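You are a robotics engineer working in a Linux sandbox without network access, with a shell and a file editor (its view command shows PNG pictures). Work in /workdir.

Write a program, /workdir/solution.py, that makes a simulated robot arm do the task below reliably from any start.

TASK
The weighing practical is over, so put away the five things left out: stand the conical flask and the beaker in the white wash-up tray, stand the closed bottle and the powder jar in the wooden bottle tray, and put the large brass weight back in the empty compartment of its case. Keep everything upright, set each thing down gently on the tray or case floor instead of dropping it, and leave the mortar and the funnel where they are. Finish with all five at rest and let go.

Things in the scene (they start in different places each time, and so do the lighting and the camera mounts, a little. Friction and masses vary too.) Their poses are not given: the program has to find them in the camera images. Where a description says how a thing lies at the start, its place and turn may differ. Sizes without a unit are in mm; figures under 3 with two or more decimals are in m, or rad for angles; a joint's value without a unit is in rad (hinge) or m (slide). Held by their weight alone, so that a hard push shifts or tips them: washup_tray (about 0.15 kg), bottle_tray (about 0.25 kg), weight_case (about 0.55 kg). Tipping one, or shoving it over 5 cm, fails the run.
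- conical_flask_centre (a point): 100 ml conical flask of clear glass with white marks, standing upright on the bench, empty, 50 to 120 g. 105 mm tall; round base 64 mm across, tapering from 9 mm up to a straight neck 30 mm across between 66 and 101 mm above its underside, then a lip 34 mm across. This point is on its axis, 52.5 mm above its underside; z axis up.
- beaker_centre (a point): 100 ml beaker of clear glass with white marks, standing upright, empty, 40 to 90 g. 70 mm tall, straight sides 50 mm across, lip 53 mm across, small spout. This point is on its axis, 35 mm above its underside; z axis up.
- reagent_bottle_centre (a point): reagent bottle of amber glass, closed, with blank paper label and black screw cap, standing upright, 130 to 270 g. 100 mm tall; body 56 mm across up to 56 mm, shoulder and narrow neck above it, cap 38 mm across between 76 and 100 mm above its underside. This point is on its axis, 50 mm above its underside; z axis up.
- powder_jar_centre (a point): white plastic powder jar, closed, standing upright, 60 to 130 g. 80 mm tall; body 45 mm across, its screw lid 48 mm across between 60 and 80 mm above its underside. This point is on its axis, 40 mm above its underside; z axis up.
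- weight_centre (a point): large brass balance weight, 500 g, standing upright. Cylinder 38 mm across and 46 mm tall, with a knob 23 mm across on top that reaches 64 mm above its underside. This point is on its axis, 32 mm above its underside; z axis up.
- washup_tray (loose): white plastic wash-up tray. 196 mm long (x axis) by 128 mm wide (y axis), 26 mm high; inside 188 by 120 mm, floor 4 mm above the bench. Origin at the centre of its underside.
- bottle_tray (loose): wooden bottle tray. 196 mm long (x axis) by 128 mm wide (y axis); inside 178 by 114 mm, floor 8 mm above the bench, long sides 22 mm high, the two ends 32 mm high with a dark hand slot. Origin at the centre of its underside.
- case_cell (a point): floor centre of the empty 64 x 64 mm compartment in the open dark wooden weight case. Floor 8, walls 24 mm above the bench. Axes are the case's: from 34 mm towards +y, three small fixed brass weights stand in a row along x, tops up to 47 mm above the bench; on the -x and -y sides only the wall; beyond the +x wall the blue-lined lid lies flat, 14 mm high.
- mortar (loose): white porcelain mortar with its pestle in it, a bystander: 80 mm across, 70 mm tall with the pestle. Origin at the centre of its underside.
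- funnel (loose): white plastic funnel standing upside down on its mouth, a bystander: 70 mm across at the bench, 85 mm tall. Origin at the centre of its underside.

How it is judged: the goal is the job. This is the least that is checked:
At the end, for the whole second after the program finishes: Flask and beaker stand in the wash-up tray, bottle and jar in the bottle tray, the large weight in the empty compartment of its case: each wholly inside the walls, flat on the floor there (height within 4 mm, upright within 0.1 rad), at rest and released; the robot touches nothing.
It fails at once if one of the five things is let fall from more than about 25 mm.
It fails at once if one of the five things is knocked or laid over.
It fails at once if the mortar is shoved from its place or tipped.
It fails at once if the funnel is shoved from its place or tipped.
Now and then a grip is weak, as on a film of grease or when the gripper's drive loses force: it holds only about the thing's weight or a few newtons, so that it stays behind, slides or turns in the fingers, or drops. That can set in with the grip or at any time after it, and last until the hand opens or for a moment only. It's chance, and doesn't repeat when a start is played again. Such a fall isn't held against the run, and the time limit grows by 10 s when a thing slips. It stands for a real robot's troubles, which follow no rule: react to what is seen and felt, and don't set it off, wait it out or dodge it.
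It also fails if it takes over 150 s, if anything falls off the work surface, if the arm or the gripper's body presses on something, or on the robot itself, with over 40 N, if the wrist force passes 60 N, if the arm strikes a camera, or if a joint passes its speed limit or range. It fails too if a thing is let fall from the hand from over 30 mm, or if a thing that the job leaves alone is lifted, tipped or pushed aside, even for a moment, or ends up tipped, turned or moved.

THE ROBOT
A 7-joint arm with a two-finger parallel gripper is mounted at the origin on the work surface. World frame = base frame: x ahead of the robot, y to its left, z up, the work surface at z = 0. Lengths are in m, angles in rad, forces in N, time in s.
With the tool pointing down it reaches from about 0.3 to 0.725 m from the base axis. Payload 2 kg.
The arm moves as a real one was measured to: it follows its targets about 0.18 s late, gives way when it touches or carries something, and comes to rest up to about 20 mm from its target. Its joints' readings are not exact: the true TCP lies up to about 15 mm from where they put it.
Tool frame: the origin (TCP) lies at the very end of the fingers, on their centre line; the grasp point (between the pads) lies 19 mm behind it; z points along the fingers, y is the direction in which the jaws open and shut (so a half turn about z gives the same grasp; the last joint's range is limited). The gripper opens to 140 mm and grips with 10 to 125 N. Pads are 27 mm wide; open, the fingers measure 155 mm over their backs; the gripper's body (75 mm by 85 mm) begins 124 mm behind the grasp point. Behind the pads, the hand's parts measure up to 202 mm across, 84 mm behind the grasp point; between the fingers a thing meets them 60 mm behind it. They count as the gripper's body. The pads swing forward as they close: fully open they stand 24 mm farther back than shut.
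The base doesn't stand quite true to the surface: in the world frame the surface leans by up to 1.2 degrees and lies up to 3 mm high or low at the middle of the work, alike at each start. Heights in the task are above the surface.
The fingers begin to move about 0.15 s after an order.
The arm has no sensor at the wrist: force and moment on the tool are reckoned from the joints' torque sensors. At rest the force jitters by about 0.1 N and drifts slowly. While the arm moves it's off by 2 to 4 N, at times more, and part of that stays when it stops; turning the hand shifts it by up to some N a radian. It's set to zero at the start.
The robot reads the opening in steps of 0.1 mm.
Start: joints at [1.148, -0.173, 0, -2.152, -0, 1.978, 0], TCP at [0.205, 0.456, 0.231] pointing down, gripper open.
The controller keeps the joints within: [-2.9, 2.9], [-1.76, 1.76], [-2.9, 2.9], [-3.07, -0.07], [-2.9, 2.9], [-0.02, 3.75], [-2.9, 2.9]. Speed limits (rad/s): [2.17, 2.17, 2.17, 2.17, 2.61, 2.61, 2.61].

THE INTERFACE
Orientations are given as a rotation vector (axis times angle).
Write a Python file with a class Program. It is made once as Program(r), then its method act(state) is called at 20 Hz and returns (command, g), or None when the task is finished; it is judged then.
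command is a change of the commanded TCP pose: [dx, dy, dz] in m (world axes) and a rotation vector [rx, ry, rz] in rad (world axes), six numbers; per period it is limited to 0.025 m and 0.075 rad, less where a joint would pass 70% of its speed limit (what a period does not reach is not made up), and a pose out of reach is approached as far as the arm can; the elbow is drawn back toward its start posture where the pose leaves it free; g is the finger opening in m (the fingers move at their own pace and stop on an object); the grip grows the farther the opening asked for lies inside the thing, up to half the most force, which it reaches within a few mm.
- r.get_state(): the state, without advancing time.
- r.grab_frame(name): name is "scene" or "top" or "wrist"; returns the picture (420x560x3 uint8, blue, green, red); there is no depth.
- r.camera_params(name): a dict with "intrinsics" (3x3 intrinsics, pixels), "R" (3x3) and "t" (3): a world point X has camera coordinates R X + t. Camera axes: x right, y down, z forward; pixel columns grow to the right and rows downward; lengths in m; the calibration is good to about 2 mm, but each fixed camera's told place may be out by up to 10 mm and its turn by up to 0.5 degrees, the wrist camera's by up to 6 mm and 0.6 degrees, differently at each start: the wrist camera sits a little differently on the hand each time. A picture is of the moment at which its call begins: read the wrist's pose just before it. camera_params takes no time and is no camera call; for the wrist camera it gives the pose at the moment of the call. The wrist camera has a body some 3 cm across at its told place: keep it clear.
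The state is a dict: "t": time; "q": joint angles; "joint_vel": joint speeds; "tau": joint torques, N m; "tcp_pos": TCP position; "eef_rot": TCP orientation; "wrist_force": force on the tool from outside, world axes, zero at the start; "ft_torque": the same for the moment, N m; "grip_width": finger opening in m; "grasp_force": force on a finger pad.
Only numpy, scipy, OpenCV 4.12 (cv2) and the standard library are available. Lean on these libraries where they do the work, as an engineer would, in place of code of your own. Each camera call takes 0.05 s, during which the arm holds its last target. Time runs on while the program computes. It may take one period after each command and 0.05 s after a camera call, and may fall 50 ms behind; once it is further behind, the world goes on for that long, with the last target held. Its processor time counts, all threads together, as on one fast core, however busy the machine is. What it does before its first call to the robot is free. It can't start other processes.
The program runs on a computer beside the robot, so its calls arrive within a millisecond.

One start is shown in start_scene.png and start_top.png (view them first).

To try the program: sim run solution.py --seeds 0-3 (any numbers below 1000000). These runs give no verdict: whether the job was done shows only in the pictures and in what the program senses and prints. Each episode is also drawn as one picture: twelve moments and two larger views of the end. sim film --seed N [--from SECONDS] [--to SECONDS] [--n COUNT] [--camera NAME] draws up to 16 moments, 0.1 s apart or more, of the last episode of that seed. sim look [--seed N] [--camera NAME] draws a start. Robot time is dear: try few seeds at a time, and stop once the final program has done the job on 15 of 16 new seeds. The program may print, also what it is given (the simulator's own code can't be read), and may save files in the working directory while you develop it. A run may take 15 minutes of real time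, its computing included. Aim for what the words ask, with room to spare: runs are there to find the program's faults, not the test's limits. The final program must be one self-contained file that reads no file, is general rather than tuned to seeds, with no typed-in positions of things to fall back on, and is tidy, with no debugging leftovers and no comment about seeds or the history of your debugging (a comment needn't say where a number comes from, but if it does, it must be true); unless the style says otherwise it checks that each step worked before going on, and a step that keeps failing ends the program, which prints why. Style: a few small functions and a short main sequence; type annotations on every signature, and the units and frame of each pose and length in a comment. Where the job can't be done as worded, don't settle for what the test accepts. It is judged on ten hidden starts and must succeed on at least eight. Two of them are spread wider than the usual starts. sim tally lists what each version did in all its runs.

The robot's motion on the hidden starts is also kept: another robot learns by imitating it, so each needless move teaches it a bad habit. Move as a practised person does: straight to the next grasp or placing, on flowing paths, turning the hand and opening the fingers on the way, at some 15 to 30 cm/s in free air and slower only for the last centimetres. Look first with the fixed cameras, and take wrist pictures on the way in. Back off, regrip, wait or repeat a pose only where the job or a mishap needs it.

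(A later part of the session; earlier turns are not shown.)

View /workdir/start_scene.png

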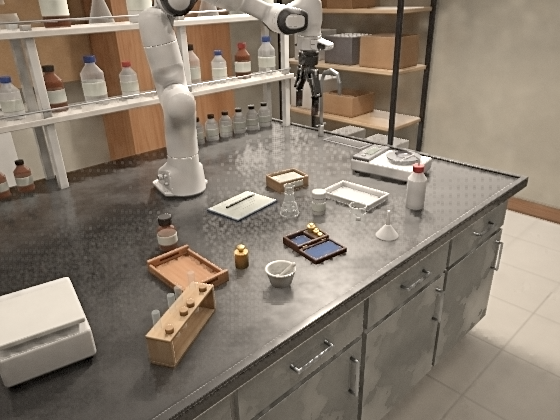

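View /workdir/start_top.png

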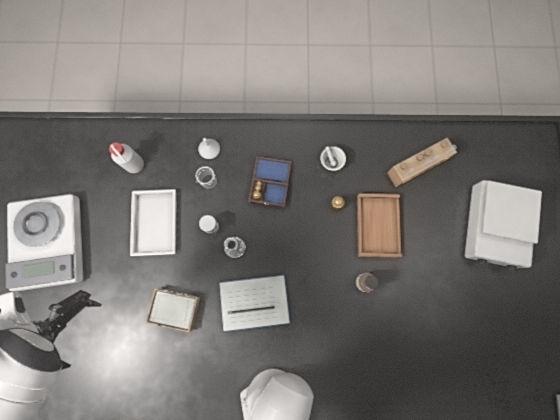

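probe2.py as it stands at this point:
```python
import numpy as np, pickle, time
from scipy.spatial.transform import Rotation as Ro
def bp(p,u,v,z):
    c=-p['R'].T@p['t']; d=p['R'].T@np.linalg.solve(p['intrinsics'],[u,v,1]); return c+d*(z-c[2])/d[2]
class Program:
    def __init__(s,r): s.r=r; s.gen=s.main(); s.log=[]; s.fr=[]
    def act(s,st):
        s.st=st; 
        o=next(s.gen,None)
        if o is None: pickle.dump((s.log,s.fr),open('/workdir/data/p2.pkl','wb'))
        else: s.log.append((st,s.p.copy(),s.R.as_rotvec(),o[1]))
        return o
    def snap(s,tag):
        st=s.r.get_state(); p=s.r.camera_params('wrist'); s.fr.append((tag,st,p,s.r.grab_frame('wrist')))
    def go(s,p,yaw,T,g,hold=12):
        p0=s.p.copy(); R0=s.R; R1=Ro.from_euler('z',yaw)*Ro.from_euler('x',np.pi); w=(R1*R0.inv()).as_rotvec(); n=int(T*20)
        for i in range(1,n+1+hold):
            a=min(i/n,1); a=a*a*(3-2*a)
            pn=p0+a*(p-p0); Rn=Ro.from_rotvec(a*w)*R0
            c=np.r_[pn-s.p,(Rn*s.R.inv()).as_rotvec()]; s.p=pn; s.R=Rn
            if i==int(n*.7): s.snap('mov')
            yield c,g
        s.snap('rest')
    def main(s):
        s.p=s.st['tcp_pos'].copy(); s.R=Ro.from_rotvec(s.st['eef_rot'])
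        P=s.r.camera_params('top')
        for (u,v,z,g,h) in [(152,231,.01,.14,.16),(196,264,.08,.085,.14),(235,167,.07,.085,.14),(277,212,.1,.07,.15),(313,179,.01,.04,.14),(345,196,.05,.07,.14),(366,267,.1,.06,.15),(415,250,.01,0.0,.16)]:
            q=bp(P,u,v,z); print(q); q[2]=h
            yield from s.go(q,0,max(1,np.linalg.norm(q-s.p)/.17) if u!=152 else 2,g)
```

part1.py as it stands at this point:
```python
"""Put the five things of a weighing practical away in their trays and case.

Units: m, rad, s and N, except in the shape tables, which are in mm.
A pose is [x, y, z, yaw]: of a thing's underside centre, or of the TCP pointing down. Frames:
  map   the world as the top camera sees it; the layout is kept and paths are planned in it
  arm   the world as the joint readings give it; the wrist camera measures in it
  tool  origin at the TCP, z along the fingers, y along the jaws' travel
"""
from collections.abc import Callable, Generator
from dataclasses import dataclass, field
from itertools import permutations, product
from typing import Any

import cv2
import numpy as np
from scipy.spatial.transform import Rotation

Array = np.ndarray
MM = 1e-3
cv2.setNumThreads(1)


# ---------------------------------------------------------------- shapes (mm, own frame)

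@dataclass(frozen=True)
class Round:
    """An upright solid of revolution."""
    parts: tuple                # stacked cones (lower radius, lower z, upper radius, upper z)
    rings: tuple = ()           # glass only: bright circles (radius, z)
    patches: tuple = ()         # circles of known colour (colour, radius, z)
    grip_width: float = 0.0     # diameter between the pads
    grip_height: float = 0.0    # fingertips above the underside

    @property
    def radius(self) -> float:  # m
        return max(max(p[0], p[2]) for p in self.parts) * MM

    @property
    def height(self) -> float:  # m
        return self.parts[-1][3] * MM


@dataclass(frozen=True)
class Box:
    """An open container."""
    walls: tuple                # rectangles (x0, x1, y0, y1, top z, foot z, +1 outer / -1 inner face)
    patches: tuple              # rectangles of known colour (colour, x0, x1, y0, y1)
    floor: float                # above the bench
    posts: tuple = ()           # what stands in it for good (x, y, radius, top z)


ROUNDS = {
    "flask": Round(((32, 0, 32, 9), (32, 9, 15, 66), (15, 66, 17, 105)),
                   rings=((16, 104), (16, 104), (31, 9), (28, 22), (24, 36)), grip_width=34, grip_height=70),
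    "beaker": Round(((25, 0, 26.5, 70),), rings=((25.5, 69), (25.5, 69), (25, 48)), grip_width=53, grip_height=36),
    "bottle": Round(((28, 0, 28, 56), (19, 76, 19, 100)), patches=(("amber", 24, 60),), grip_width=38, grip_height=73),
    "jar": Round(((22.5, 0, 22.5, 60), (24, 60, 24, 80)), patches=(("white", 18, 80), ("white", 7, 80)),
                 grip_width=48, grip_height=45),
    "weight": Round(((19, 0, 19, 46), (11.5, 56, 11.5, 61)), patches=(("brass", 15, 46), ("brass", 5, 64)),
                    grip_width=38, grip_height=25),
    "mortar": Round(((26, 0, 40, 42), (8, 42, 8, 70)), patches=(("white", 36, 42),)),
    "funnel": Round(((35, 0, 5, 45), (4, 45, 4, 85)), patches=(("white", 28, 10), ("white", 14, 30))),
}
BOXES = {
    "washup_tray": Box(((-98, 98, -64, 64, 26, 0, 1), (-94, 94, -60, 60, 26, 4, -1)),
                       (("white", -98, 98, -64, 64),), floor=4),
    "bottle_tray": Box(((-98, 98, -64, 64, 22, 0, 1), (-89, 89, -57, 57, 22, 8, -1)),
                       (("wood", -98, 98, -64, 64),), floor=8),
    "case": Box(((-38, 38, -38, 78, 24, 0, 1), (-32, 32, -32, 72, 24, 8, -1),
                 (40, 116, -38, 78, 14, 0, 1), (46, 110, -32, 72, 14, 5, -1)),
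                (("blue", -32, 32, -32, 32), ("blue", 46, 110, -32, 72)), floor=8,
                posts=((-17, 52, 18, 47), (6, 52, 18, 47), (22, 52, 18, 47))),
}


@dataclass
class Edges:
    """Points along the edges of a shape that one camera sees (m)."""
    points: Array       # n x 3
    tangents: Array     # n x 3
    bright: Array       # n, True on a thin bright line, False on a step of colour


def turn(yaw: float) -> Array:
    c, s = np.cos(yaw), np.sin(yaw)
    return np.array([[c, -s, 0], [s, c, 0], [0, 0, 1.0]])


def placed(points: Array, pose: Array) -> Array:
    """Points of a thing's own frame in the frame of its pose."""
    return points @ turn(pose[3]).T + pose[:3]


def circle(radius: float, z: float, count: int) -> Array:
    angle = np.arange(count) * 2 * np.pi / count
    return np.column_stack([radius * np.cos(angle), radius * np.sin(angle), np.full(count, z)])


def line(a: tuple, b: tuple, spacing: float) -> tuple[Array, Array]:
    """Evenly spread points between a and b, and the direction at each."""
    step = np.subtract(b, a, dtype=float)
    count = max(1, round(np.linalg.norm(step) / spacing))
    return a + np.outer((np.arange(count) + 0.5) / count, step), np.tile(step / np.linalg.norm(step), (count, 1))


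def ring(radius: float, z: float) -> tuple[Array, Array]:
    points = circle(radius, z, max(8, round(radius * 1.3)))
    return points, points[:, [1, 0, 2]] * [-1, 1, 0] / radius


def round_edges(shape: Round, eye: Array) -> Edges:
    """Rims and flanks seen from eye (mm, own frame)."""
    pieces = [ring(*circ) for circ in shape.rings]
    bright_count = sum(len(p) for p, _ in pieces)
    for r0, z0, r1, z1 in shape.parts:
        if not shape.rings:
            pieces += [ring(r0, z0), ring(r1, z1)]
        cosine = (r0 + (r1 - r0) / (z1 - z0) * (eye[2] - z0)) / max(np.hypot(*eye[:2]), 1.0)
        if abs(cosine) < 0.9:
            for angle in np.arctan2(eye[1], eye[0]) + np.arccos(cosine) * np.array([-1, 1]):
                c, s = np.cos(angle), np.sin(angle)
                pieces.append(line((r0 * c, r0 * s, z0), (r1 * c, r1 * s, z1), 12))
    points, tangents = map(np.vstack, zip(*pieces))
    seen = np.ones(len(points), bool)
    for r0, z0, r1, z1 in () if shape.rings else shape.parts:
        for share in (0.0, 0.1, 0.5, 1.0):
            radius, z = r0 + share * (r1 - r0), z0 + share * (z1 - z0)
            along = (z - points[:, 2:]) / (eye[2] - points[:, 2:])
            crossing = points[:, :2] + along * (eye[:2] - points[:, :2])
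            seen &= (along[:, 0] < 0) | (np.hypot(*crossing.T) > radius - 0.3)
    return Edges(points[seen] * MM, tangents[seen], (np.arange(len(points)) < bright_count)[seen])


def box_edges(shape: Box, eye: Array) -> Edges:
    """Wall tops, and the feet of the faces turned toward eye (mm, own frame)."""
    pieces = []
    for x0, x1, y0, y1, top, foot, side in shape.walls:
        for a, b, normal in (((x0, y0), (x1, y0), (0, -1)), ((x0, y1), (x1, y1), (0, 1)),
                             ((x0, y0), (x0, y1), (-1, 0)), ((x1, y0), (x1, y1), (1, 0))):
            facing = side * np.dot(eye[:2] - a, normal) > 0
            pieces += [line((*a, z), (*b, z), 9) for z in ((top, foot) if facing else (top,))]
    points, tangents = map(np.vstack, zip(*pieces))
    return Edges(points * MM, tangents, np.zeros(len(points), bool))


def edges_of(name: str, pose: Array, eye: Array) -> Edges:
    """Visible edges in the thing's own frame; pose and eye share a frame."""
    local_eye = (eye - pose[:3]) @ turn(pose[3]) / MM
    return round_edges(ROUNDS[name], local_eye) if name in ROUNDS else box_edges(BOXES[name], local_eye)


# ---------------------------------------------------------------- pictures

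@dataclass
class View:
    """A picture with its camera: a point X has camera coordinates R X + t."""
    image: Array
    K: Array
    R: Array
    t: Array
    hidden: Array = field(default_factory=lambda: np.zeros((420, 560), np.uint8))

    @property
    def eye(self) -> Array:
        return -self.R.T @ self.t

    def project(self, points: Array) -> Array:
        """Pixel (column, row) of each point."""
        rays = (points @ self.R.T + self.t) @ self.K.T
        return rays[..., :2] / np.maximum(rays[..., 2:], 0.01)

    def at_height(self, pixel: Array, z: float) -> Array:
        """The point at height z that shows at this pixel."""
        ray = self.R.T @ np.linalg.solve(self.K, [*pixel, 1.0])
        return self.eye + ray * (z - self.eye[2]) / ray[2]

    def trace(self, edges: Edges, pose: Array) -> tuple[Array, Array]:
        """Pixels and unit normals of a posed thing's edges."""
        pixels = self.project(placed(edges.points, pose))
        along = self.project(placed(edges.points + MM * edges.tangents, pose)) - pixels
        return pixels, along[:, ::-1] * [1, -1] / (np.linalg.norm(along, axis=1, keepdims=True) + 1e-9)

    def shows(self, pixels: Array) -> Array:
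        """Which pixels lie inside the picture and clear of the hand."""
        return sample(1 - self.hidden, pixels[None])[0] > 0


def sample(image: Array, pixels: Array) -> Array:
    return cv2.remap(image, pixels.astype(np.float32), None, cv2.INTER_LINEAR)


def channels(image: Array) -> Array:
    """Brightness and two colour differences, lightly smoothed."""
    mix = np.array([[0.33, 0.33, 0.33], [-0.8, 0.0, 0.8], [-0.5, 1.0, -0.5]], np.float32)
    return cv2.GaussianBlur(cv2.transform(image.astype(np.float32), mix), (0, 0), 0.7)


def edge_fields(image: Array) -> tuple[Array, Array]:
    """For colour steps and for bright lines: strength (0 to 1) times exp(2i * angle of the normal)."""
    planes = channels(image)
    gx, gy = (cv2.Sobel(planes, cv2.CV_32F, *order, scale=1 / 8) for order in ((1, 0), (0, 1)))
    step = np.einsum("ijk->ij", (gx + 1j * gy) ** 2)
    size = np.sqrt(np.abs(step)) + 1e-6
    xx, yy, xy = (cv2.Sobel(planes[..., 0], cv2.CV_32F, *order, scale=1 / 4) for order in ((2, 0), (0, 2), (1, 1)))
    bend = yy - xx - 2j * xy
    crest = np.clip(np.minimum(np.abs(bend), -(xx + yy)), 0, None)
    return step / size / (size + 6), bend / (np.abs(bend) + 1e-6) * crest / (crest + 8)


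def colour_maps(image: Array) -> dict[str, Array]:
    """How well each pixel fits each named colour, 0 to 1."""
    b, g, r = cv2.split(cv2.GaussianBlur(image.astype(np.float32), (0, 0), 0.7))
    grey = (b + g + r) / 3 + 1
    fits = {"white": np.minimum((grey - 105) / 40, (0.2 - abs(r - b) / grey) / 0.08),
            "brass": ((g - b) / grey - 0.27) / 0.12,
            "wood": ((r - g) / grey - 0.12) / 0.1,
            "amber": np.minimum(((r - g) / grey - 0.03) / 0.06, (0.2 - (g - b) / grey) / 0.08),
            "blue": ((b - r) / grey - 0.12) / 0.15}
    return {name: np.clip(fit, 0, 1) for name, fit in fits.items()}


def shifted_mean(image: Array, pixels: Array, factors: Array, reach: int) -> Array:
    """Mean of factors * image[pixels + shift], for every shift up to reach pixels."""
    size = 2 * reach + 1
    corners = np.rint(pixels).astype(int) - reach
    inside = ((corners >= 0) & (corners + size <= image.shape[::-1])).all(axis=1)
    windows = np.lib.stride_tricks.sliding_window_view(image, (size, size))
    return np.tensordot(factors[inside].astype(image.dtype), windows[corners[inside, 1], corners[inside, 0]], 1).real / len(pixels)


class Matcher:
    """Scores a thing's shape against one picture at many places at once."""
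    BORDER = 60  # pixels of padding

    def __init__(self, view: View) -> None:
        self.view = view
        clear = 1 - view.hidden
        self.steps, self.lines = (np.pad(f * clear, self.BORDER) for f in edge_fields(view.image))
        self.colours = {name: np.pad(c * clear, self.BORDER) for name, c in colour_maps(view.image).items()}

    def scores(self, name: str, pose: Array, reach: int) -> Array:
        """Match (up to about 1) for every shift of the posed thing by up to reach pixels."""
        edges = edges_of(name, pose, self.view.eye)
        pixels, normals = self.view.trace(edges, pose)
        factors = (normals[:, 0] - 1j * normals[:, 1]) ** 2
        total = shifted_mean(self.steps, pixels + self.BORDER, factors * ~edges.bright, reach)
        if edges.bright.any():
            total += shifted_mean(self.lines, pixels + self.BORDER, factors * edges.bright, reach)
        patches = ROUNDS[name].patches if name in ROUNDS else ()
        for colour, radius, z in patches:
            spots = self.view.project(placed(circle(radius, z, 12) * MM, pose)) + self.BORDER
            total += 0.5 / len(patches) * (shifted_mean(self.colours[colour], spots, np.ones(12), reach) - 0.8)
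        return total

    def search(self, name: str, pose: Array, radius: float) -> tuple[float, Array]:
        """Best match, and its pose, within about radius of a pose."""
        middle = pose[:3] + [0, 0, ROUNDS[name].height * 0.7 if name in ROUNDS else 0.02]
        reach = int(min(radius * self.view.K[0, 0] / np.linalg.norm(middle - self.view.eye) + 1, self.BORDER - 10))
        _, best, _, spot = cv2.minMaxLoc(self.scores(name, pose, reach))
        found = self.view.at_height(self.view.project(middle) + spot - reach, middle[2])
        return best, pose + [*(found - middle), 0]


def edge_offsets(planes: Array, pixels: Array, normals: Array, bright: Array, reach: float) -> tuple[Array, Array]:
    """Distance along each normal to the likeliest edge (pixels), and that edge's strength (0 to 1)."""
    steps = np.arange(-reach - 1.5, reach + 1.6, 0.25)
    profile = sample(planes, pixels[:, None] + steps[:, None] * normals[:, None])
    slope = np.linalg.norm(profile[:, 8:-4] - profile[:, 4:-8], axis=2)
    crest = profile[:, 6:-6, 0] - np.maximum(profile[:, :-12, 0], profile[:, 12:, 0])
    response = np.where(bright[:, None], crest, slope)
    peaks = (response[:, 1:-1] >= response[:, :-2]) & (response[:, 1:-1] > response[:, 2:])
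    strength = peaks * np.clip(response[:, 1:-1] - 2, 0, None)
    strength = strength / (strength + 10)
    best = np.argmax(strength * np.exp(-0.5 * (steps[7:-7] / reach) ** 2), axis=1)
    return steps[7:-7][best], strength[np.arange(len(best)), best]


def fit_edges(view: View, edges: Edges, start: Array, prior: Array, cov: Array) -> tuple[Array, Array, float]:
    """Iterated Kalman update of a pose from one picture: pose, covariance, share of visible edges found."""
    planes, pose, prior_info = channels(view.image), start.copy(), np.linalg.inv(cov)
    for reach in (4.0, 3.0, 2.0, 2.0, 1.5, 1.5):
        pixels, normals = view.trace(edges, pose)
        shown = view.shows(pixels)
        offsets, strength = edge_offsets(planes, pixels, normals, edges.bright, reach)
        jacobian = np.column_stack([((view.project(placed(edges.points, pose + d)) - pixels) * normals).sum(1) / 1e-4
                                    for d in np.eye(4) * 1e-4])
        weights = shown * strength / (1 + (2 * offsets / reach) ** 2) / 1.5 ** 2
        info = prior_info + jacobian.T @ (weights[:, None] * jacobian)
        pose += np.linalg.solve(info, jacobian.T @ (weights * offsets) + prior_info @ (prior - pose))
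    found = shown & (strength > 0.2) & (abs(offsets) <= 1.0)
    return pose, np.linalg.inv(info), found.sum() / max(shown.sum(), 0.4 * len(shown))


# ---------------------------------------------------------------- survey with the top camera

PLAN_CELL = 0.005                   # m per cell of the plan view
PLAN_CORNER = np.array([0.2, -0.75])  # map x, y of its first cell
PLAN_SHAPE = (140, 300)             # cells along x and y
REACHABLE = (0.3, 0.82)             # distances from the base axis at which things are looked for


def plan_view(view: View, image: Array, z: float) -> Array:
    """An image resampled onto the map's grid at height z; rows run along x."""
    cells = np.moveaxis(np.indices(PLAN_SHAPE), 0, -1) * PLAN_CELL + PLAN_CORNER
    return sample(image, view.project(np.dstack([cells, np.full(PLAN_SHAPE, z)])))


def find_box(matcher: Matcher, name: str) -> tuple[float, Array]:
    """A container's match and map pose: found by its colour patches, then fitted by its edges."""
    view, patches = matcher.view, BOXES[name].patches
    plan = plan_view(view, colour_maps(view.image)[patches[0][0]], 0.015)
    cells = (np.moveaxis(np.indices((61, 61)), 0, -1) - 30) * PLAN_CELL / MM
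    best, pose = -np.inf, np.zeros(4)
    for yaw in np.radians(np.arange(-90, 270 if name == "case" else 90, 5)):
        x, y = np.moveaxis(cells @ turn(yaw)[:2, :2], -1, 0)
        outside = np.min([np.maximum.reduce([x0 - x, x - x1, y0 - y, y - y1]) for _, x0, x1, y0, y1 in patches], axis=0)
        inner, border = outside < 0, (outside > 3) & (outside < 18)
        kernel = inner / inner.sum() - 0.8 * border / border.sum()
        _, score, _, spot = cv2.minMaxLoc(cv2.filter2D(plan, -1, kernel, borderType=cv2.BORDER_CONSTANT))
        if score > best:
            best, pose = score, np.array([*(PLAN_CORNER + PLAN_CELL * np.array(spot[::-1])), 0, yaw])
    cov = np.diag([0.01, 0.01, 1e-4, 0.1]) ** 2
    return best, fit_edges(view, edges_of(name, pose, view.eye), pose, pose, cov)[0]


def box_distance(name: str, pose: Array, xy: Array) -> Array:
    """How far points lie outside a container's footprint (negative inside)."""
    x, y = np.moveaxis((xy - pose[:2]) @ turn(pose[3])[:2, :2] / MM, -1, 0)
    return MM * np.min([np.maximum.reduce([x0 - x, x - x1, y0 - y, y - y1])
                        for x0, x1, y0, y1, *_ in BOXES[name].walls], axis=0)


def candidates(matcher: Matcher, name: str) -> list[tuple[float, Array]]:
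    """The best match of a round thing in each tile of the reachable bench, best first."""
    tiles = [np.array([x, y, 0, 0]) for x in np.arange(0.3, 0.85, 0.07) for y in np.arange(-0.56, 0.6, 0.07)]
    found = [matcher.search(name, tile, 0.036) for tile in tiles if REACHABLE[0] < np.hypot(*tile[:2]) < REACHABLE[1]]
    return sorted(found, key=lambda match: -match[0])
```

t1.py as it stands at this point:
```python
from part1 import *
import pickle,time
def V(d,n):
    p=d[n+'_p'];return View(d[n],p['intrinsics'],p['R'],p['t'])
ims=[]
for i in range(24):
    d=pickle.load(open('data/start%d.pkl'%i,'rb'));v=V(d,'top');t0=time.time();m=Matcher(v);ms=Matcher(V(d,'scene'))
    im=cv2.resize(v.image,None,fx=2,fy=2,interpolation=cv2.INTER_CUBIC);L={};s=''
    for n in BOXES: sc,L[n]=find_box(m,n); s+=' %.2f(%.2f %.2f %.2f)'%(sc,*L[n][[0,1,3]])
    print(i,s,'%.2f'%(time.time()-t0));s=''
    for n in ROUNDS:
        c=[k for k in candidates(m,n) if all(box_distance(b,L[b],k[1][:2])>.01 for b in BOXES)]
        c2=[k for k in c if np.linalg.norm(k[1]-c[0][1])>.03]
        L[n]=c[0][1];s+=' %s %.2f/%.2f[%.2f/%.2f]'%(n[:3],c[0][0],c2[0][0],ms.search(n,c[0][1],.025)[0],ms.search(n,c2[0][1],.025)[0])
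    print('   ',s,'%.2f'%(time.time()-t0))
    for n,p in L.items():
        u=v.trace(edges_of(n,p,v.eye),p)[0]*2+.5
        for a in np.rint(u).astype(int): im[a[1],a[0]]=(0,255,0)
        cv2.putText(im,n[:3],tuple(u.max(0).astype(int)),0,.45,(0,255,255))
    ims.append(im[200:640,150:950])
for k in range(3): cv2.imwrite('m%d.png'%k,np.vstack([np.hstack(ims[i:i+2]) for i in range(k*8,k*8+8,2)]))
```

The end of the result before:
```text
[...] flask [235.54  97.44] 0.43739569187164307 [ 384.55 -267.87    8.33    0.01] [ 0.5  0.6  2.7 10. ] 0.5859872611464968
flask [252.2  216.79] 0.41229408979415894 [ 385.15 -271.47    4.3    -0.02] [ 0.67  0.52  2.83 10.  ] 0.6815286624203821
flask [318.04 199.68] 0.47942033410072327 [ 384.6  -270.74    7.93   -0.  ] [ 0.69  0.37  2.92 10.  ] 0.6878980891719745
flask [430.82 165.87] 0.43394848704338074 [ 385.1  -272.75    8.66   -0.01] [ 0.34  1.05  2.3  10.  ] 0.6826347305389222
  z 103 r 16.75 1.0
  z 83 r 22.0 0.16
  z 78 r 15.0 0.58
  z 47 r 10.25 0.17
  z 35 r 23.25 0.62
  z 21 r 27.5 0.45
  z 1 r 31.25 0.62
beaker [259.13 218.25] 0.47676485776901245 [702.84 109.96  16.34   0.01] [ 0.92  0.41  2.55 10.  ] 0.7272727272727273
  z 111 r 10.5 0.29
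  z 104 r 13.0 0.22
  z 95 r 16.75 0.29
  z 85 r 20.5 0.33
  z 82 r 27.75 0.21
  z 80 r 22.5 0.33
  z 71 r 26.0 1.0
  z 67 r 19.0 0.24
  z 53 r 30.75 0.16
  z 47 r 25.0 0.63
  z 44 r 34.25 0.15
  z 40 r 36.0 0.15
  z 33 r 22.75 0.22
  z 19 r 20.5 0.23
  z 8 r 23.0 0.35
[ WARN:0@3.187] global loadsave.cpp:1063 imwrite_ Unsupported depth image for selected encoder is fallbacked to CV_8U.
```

```bash
cd /workdir; python3 - <<'E'
import pickle,numpy as np
log,fr=pickle.load(open('data/p2.pkl','rb'))
t=np.array([l[0]['t'] for l in log]);x=np.array([l[0]['tcp_pos'] for l in log]);c=np.array([l[1] for l in log])
k=np.round(t/.05).astype(int);C=c[np.searchsorted(k,np.arange(k[-1]+1),side='right')-1]
v=np.gradient(x,t,axis=0)
from scipy.optimize import nnls
A=[];b=[]
for i in range(15,len(k)):
    for a in range(2):
        A.append([C[k[i]-j,a]-C[k[i]-1,a] for j in range(2,12)]+[-np.tanh(v[i,a]/.01)]);b.append(x[i,a]-C[k[i]-1,a])
w,r=nnls(np.array(A),np.array(b));print(1-w[:-1].sum(),w.round(3),r/np.sqrt(len(b)))
E
python3 - <<'E'
s=open('/workdir/part1.py').read()
s=s.replace('((16, 104), (16, 104), (31, 9), (28, 22), (24, 36))','((16.5, 104), (16.5, 104), (15, 79), (23.3, 36), (27.5, 22), (31.3, 2))')
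s=s.replace('((25.5, 69), (25.5, 69), (25, 48))','((26, 70), (26, 70), (25, 47))')
s=s.replace('''"brass": ((g - b) / grey - 0.27) / 0.12,
            "wood": ((r - g) / grey - 0.12) / 0.1,
            "amber": np.minimum(((r - g) / grey - 0.03) / 0.06, (0.2 - (g - b) / grey) / 0.08),''','''"brass": np.minimum((yellow - 0.13) / 0.07, (yellow - red + 0.03) / 0.05),
            "wood": (red - 0.12) / 0.1,
            "amber": np.minimum((red - 0.025) / 0.03, (0.12 - yellow) / 0.04),''')
s=s.replace("    grey = (b + g + r) / 3 + 1\n","    grey = (b + g + r) / 3 + 1\n    red, yellow = (r - g) / grey, (g - b) / grey\n")
s=s.replace('''    def shows(self''','''    def around(self, pixels: Array, margin: int) -> "View":
        """The part of the picture that holds these pixels."""
        size = np.array(self.image.shape[1::-1])
        low = np.clip(pixels.min(axis=0) - margin, 0, size - 16).astype(int)
        high = np.clip(pixels.max(axis=0) + margin, low + 16, size).astype(int)
        K = self.K - np.outer([*low, 0], [0, 0, 1])
        window = np.s_[low[1]:high[1], low[0]:high[0]]
        return View(self.image[window], K, self.R, self.t, self.hidden[window])

    def shows(self''')
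s=s[:s.index('def find_box')]
s=s.replace('REACHABLE = (0.3, 0.82)','REACHABLE = (0.32, 0.84)')
s=s.replace('''def plan_view(view: View, image: Array, z: float) -> Array:
    """An image resampled onto the map's grid at height z; rows run along x."""
    cells = np.moveaxis(np.indices(PLAN_SHAPE), 0, -1) * PLAN_CELL + PLAN_CORNER
    return sample(image, view.project(np.dstack([cells, np.full(PLAN_SHAPE, z)])))
''','''def plan_view(view: View, image: Array, z: float) -> Array:
    """An image resampled onto the plan's cells at height z."""
    return sample(image, view.project(np.dstack([PLAN, np.full(PLAN.shape[:2], z)])))


def reachable(xy: Array) -> Array:
    distance = np.hypot(xy[..., 0], xy[..., 1])
    return (distance > REACHABLE[0]) & (distance < REACHABLE[1])
''')
s=s.replace('''PLAN_CORNER = np.array([0.2, -0.75])  # map x, y of its first cell
PLAN_SHAPE = (140, 300)             # cells along x and y
''','''PLAN = np.moveaxis(np.mgrid[0.15:0.9:PLAN_CELL, -0.75:0.75:PLAN_CELL], 0, -1)  # map x, y of each cell
CLUTTER_HEIGHT = 0.14               # m, assumed for whatever is seen but not recognised
''')
s+='''class Mishap(Exception):
    """A step did not work."""


def find_box(matcher: Matcher, name: str) -> Array:
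    """A container's map pose: proposed by its colour patches, chosen and fitted by its edges."""
    view, patches = matcher.view, BOXES[name].patches
    plan = plan_view(view, colour_maps(view.image)[patches[0][0]], 0.015)
    cells = (np.moveaxis(np.indices((61, 61)), 0, -1) - 30) * PLAN_CELL / MM
    allowed, proposals = reachable(PLAN).astype(np.uint8), []
    for yaw in np.radians(np.arange(-90, 270 if name == "case" else 90, 5)):
        x, y = np.moveaxis(cells @ turn(yaw)[:2, :2], -1, 0)
        outside = np.min([np.maximum.reduce([x0 - x, x - x1, y0 - y, y - y1]) for _, x0, x1, y0, y1 in patches], axis=0)
        inner, border = outside < 0, (outside > 3) & (outside < 18)
        fits = cv2.filter2D(plan, -1, inner / inner.sum() - 0.6 * border / border.sum(), borderType=cv2.BORDER_CONSTANT)
        _, fit, _, (column, row) = cv2.minMaxLoc(fits, allowed)
        match, pose = matcher.search(name, np.array([*PLAN[row, column], 0, yaw]), 0.008)
        proposals.append((fit + match, pose))
    score, pose = max(proposals, key=lambda proposal: proposal[0])
    if score < 0.6:
        raise Mishap(f"the {name} is not in the top picture")
    cov = np.diag([0.005, 0.005, 1e-4, 0.05]) ** 2
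    return fit_edges(view, edges_of(name, pose, view.eye), pose, pose, cov)[0]


def covers(name: str, pose: Array, xy: Array) -> bool:
    """Whether a point of the bench is taken by this thing or container."""
    if name in ROUNDS:
        return np.hypot(*(xy - pose[:2])) < ROUNDS[name].radius + 0.012
    x, y = (xy - pose[:2]) @ turn(pose[3])[:2, :2] / MM
    return any(x0 - 10 < x < x1 + 10 and y0 - 10 < y < y1 + 10 for x0, x1, y0, y1, *_ in BOXES[name].walls)


def find_round(top: Matcher, scene: Matcher, name: str, taken: dict[str, Array]) -> tuple[float, Array]:
    """Match and map pose of a round thing: the best free places from above, weighed by the scene camera."""
    found = [top.search(name, np.array([*xy, 0, 0]), 0.036) for xy in PLAN[::14, ::14].reshape(-1, 2) if reachable(xy)]
    free = [(match, pose) for match, pose in found if not any(covers(*other, pose[:2]) for other in taken.items())]
    likely = sorted(free, key=lambda found: -found[0])[:5]
    return max(((match + 0.5 * scene.search(name, pose, 0.025)[0], pose) for match, pose in likely),
               key=lambda found: found[0])


def find_clutter(view: View, poses: dict[str, Array]) -> Array:
    """Upright cylinders (map x, y, radius, top z) along the sharp outlines that no known thing explains."""
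    outlines = cv2.Canny(cv2.GaussianBlur(view.image, (0, 0), 0.8), 90, 170, L2gradient=True)
    for name, pose in poses.items():
        hull = cv2.convexHull(np.rint(view.trace(edges_of(name, pose, view.eye), pose)[0]).astype(np.int32))
        cv2.fillConvexPoly(outlines, hull, 0)
        cv2.polylines(outlines, [hull], True, 0, 11)
    xy = PLAN[::2, ::2][plan_view(view, cv2.dilate(outlines, np.ones((3, 3))), 0.02)[::2, ::2] > 127]
    return np.column_stack([xy, np.tile([0.003, CLUTTER_HEIGHT], (len(xy), 1))])


def cylinders(name: str, pose: Array) -> Array:
    """A thing or container as upright cylinders (x, y, radius, top z) in the frame of its pose."""
    if name in ROUNDS:
        rows = [(0, 0, r0 + share * (r1 - r0), z0 + min(share + 0.5, 1) * (z1 - z0))
                for r0, z0, r1, z1 in ROUNDS[name].parts for share in (0, 0.5, 1)]
    else:
        rows = list(BOXES[name].posts)
        for x0, x1, y0, y1, top, _, side in BOXES[name].walls:
            corners = [(x0, y0), (x1, y0), (x1, y1), (x0, y1), (x0, y0)] if side < 0 else []
            for a, b in zip(corners, corners[1:]):
                rows += [(x, y, 4, BOXES[name].rim) for x, y in line(a, b, 16)[0]]
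    rows = np.array(rows) * MM
    x, y, top = placed(rows[:, [0, 1, 3]], pose).T
    return np.column_stack([x, y, rows[:, 2], top])


@dataclass
class Layout:
    """What stands where, in the map frame."""
    poses: dict[str, Array]
    clutter: Array

    def obstacles(self, but: str = "") -> Array:
        return np.vstack([self.clutter, *(cylinders(*thing) for thing in self.poses.items() if thing[0] != but)])


def survey(top_view: View, scene_view: View) -> Layout:
    """Find the containers, then the round things from the most to the least distinct, then the rest."""
    top, scene = Matcher(top_view), Matcher(scene_view)
    poses = {name: find_box(top, name) for name in BOXES}
    for name in ("jar", "mortar", "funnel", "weight", "beaker", "bottle", "flask"):
        match, pose = find_round(top, scene, name, poses)
        if match > 0.25:
            poses[name] = pose
        elif name in HOMES:
            raise Mishap(f"the {name} is not in the top picture")
    return Layout(poses, find_clutter(top_view, poses))
'''
s=s.replace("    posts: tuple = ()  ","    rim: float                  # top of its highest wall\n    posts: tuple = ()  ")
s=s.replace("floor=4)","floor=4, rim=26)").replace("64),), floor=8)","64),), floor=8, rim=32)").replace("72)), floor=8,","72)), floor=8, rim=24,")
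s=s.replace('''

@dataclass
class Edges''','''HOMES = {"flask": "washup_tray", "beaker": "washup_tray", "bottle": "bottle_tray", "jar": "bottle_tray", "weight": "case"}


@dataclass
class Edges''')
open('/workdir/part1.py','w').write(s)
E
cat > t1.py <<'E'
from part1 import *
import pickle,time,part1,sys
def V(d,n):
    p=d[n+'_p'];return View(d[n],p['intrinsics'],p['R'],p['t'])
fr=part1.find_round
def f2(top,scene,name,taken):
    a=fr(top,scene,name,taken);b=fr(top,scene,name,{**taken,name:a[1]});print('%s %.2f/%.2f'%(name[:3],a[0],b[0]),end=' ');return a
part1.find_round=f2
ims=[]
for i in range(24):
    d=pickle.load(open('data/start%d.pkl'%i,'rb'));v=V(d,'top');t0=time.time()
    lay=survey(v,V(d,'scene'));L=lay.poses;print(i,len(lay.clutter),'%.2f'%(time.time()-t0))
    im=cv2.resize(v.image,None,fx=2,fy=2,interpolation=cv2.INTER_CUBIC)
    for a in v.project(np.c_[lay.clutter[:,:2],lay.clutter[:,0]*0+.02])*2: cv2.circle(im,tuple(a.astype(int)),1,(0,0,255),-1)
    for n,p in L.items():
        u=v.trace(edges_of(n,p,v.eye),p)[0]*2+.5
        for a in np.rint(u).astype(int): im[a[1],a[0]]=(0,255,0)
        cv2.putText(im,n[:3],tuple(u.max(0).astype(int)),0,.55,(0,255,255))
    ims.append(cv2.resize(im[200:660,150:990],None,fx=.75,fy=.75,interpolation=cv2.INTER_AREA))
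for k in range(2): cv2.imwrite('m%d.png'%k,np.vstack([np.hstack(ims[i:i+3]) for i in range(k*12,k*12+12,3)]))
E
OMP_NUM_THREADS=1 python3 t1.py
```

View /workdir/m0.png

View /workdir/m1.png

```text
-0.20898735176137295 [0.086 0.212 0.257 0.258 0.249 0.147 0.    0.    0.    0.    0.   ] 0.004172606087025708
jar 1.21/0.69 mor 1.03/0.53 fun 1.02/0.60 wei 0.99/0.06 bea 0.69/0.55 bot 0.72/0.23 fla 0.69/0.22 0 889 1.83
jar 1.13/0.62 mor 1.04/0.58 fun 0.96/0.59 wei 0.89/0.15 bea 0.76/0.49 bot 0.61/0.16 fla 0.47/0.24 1 802 1.84
jar 1.25/0.61 mor 1.10/0.52 fun 1.05/0.76 wei 0.85/0.03 bea 0.94/0.51 bot 0.48/0.06 fla 0.66/0.24 2 1059 1.80
jar 1.20/0.72 mor 1.16/0.59 fun 1.05/0.55 wei 1.13/0.05 bea 0.88/0.67 bot 0.57/0.21 fla 0.47/0.23 3 956 1.76
jar 1.16/0.72 mor 1.07/0.60 fun 0.95/0.63 wei 1.02/0.24 bea 1.01/0.69 bot 0.77/0.18 fla 0.63/0.23 4 958 1.76
jar 1.23/0.56 mor 1.10/0.54 fun 1.08/0.50 wei 0.93/0.07 bea 0.77/0.66 bot 0.69/0.28 fla 0.57/0.24 5 793 1.77
jar 1.18/0.56 mor 1.09/0.51 fun 1.02/0.52 wei 0.79/0.14 bea 0.85/0.59 bot 0.43/0.16 fla 0.63/0.24 6 747 1.76
jar 1.16/0.68 mor 1.16/0.62 fun 1.06/0.61 wei 0.79/-0.02 bea 0.85/0.52 bot 0.52/0.19 fla 0.71/0.22 7 1140 1.77
jar 1.10/0.69 mor 1.11/0.55 fun 1.02/0.56 wei 1.02/0.09 bea 0.95/0.73 bot 0.78/0.20 fla 0.57/0.23 8 871 1.79
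jar 1.21/0.66 mor 1.16/0.50 fun 1.06/0.75 wei 0.95/0.09 bea 0.88/0.55 bot 0.56/0.18 fla 0.63/0.23 9 774 1.89
jar 1.23/0.70 mor 1.11/0.56 fun 0.97/0.50 wei 0.93/0.07 bea 0.87/0.49 bot 0.71/0.19 fla 0.50/0.24 10 761 1.94
jar 1.20/0.72 mor 1.17/0.50 fun 1.15/0.76 wei 0.98/0.05 bea 0.94/0.50 bot 0.50/0.21 fla 0.64/0.23 11 863 1.93
jar 1.08/0.68 mor 1.14/0.60 fun 1.04/0.54 wei 0.86/0.02 bea 0.93/0.48 bot 0.52/0.25 fla 0.50/0.24 12 876 1.95
jar 1.24/0.63 mor 1.10/0.52 fun 1.10/0.79 wei 0.96/0.11 bea 0.87/0.54 bot 0.55/0.25 fla 0.77/0.22 13 833 1.95
jar 1.12/0.67 mor 1.12/0.53 fun 1.10/0.54 wei 0.87/0.17 bea 0.98/0.49 bot 0.52/0.24 fla 0.59/0.23 14 1023 1.93
jar 1.20/0.69 mor 1.14/0.51 fun 1.05/0.53 wei 0.83/0.05 bea 0.87/0.40 bot 0.34/0.25 fla 0.46/0.21 15 938 1.87
jar 1.19/0.69 mor 1.10/0.53 fun 1.07/0.57 wei 0.85/0.07 bea 0.97/0.63 bot 0.83/0.23 fla 0.64/0.22 16 789 1.88
jar 1.16/0.69 mor 1.17/0.54 fun 1.12/0.62 wei 0.93/0.19 bea 0.96/0.73 bot 0.71/0.20 fla 0.67/0.24 17 812 1.88
jar 1.20/0.59 mor 1.12/0.51 fun 0.95/0.46 wei 1.07/0.16 bea 0.86/0.60 bot 0.64/0.33 fla 0.57/0.22 18 775 1.87
jar 1.25/0.68 mor 1.09/0.59 fun 1.11/0.68 wei 0.91/0.07 bea 0.94/0.57 bot 0.46/0.19 fla 0.63/0.23 19 784 1.91
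jar 1.15/0.60 mor 1.14/0.58 fun 0.94/0.59 wei 0.94/-0.07 bea 0.94/0.62 bot 0.46/0.10 fla 0.57/0.22 20 885 1.93
jar 1.24/0.72 mor 1.20/0.48 fun 1.10/0.68 wei 0.96/0.05 bea 1.06/0.63 bot 0.58/0.18 fla 0.67/0.26 21 751 1.88
jar 1.28/0.59 mor 1.06/0.54 fun 1.12/0.58 wei 0.89/0.09 bea 1.01/0.66 bot 0.50/0.17 fla 0.47/0.24 22 1071 1.88
jar 1.16/0.65 mor 1.16/0.49 fun 1.13/0.68 wei 0.88/0.36 bea 0.91/0.55 bot 0.39/0.34 fla 0.62/0.22 23 1022 1.89
```

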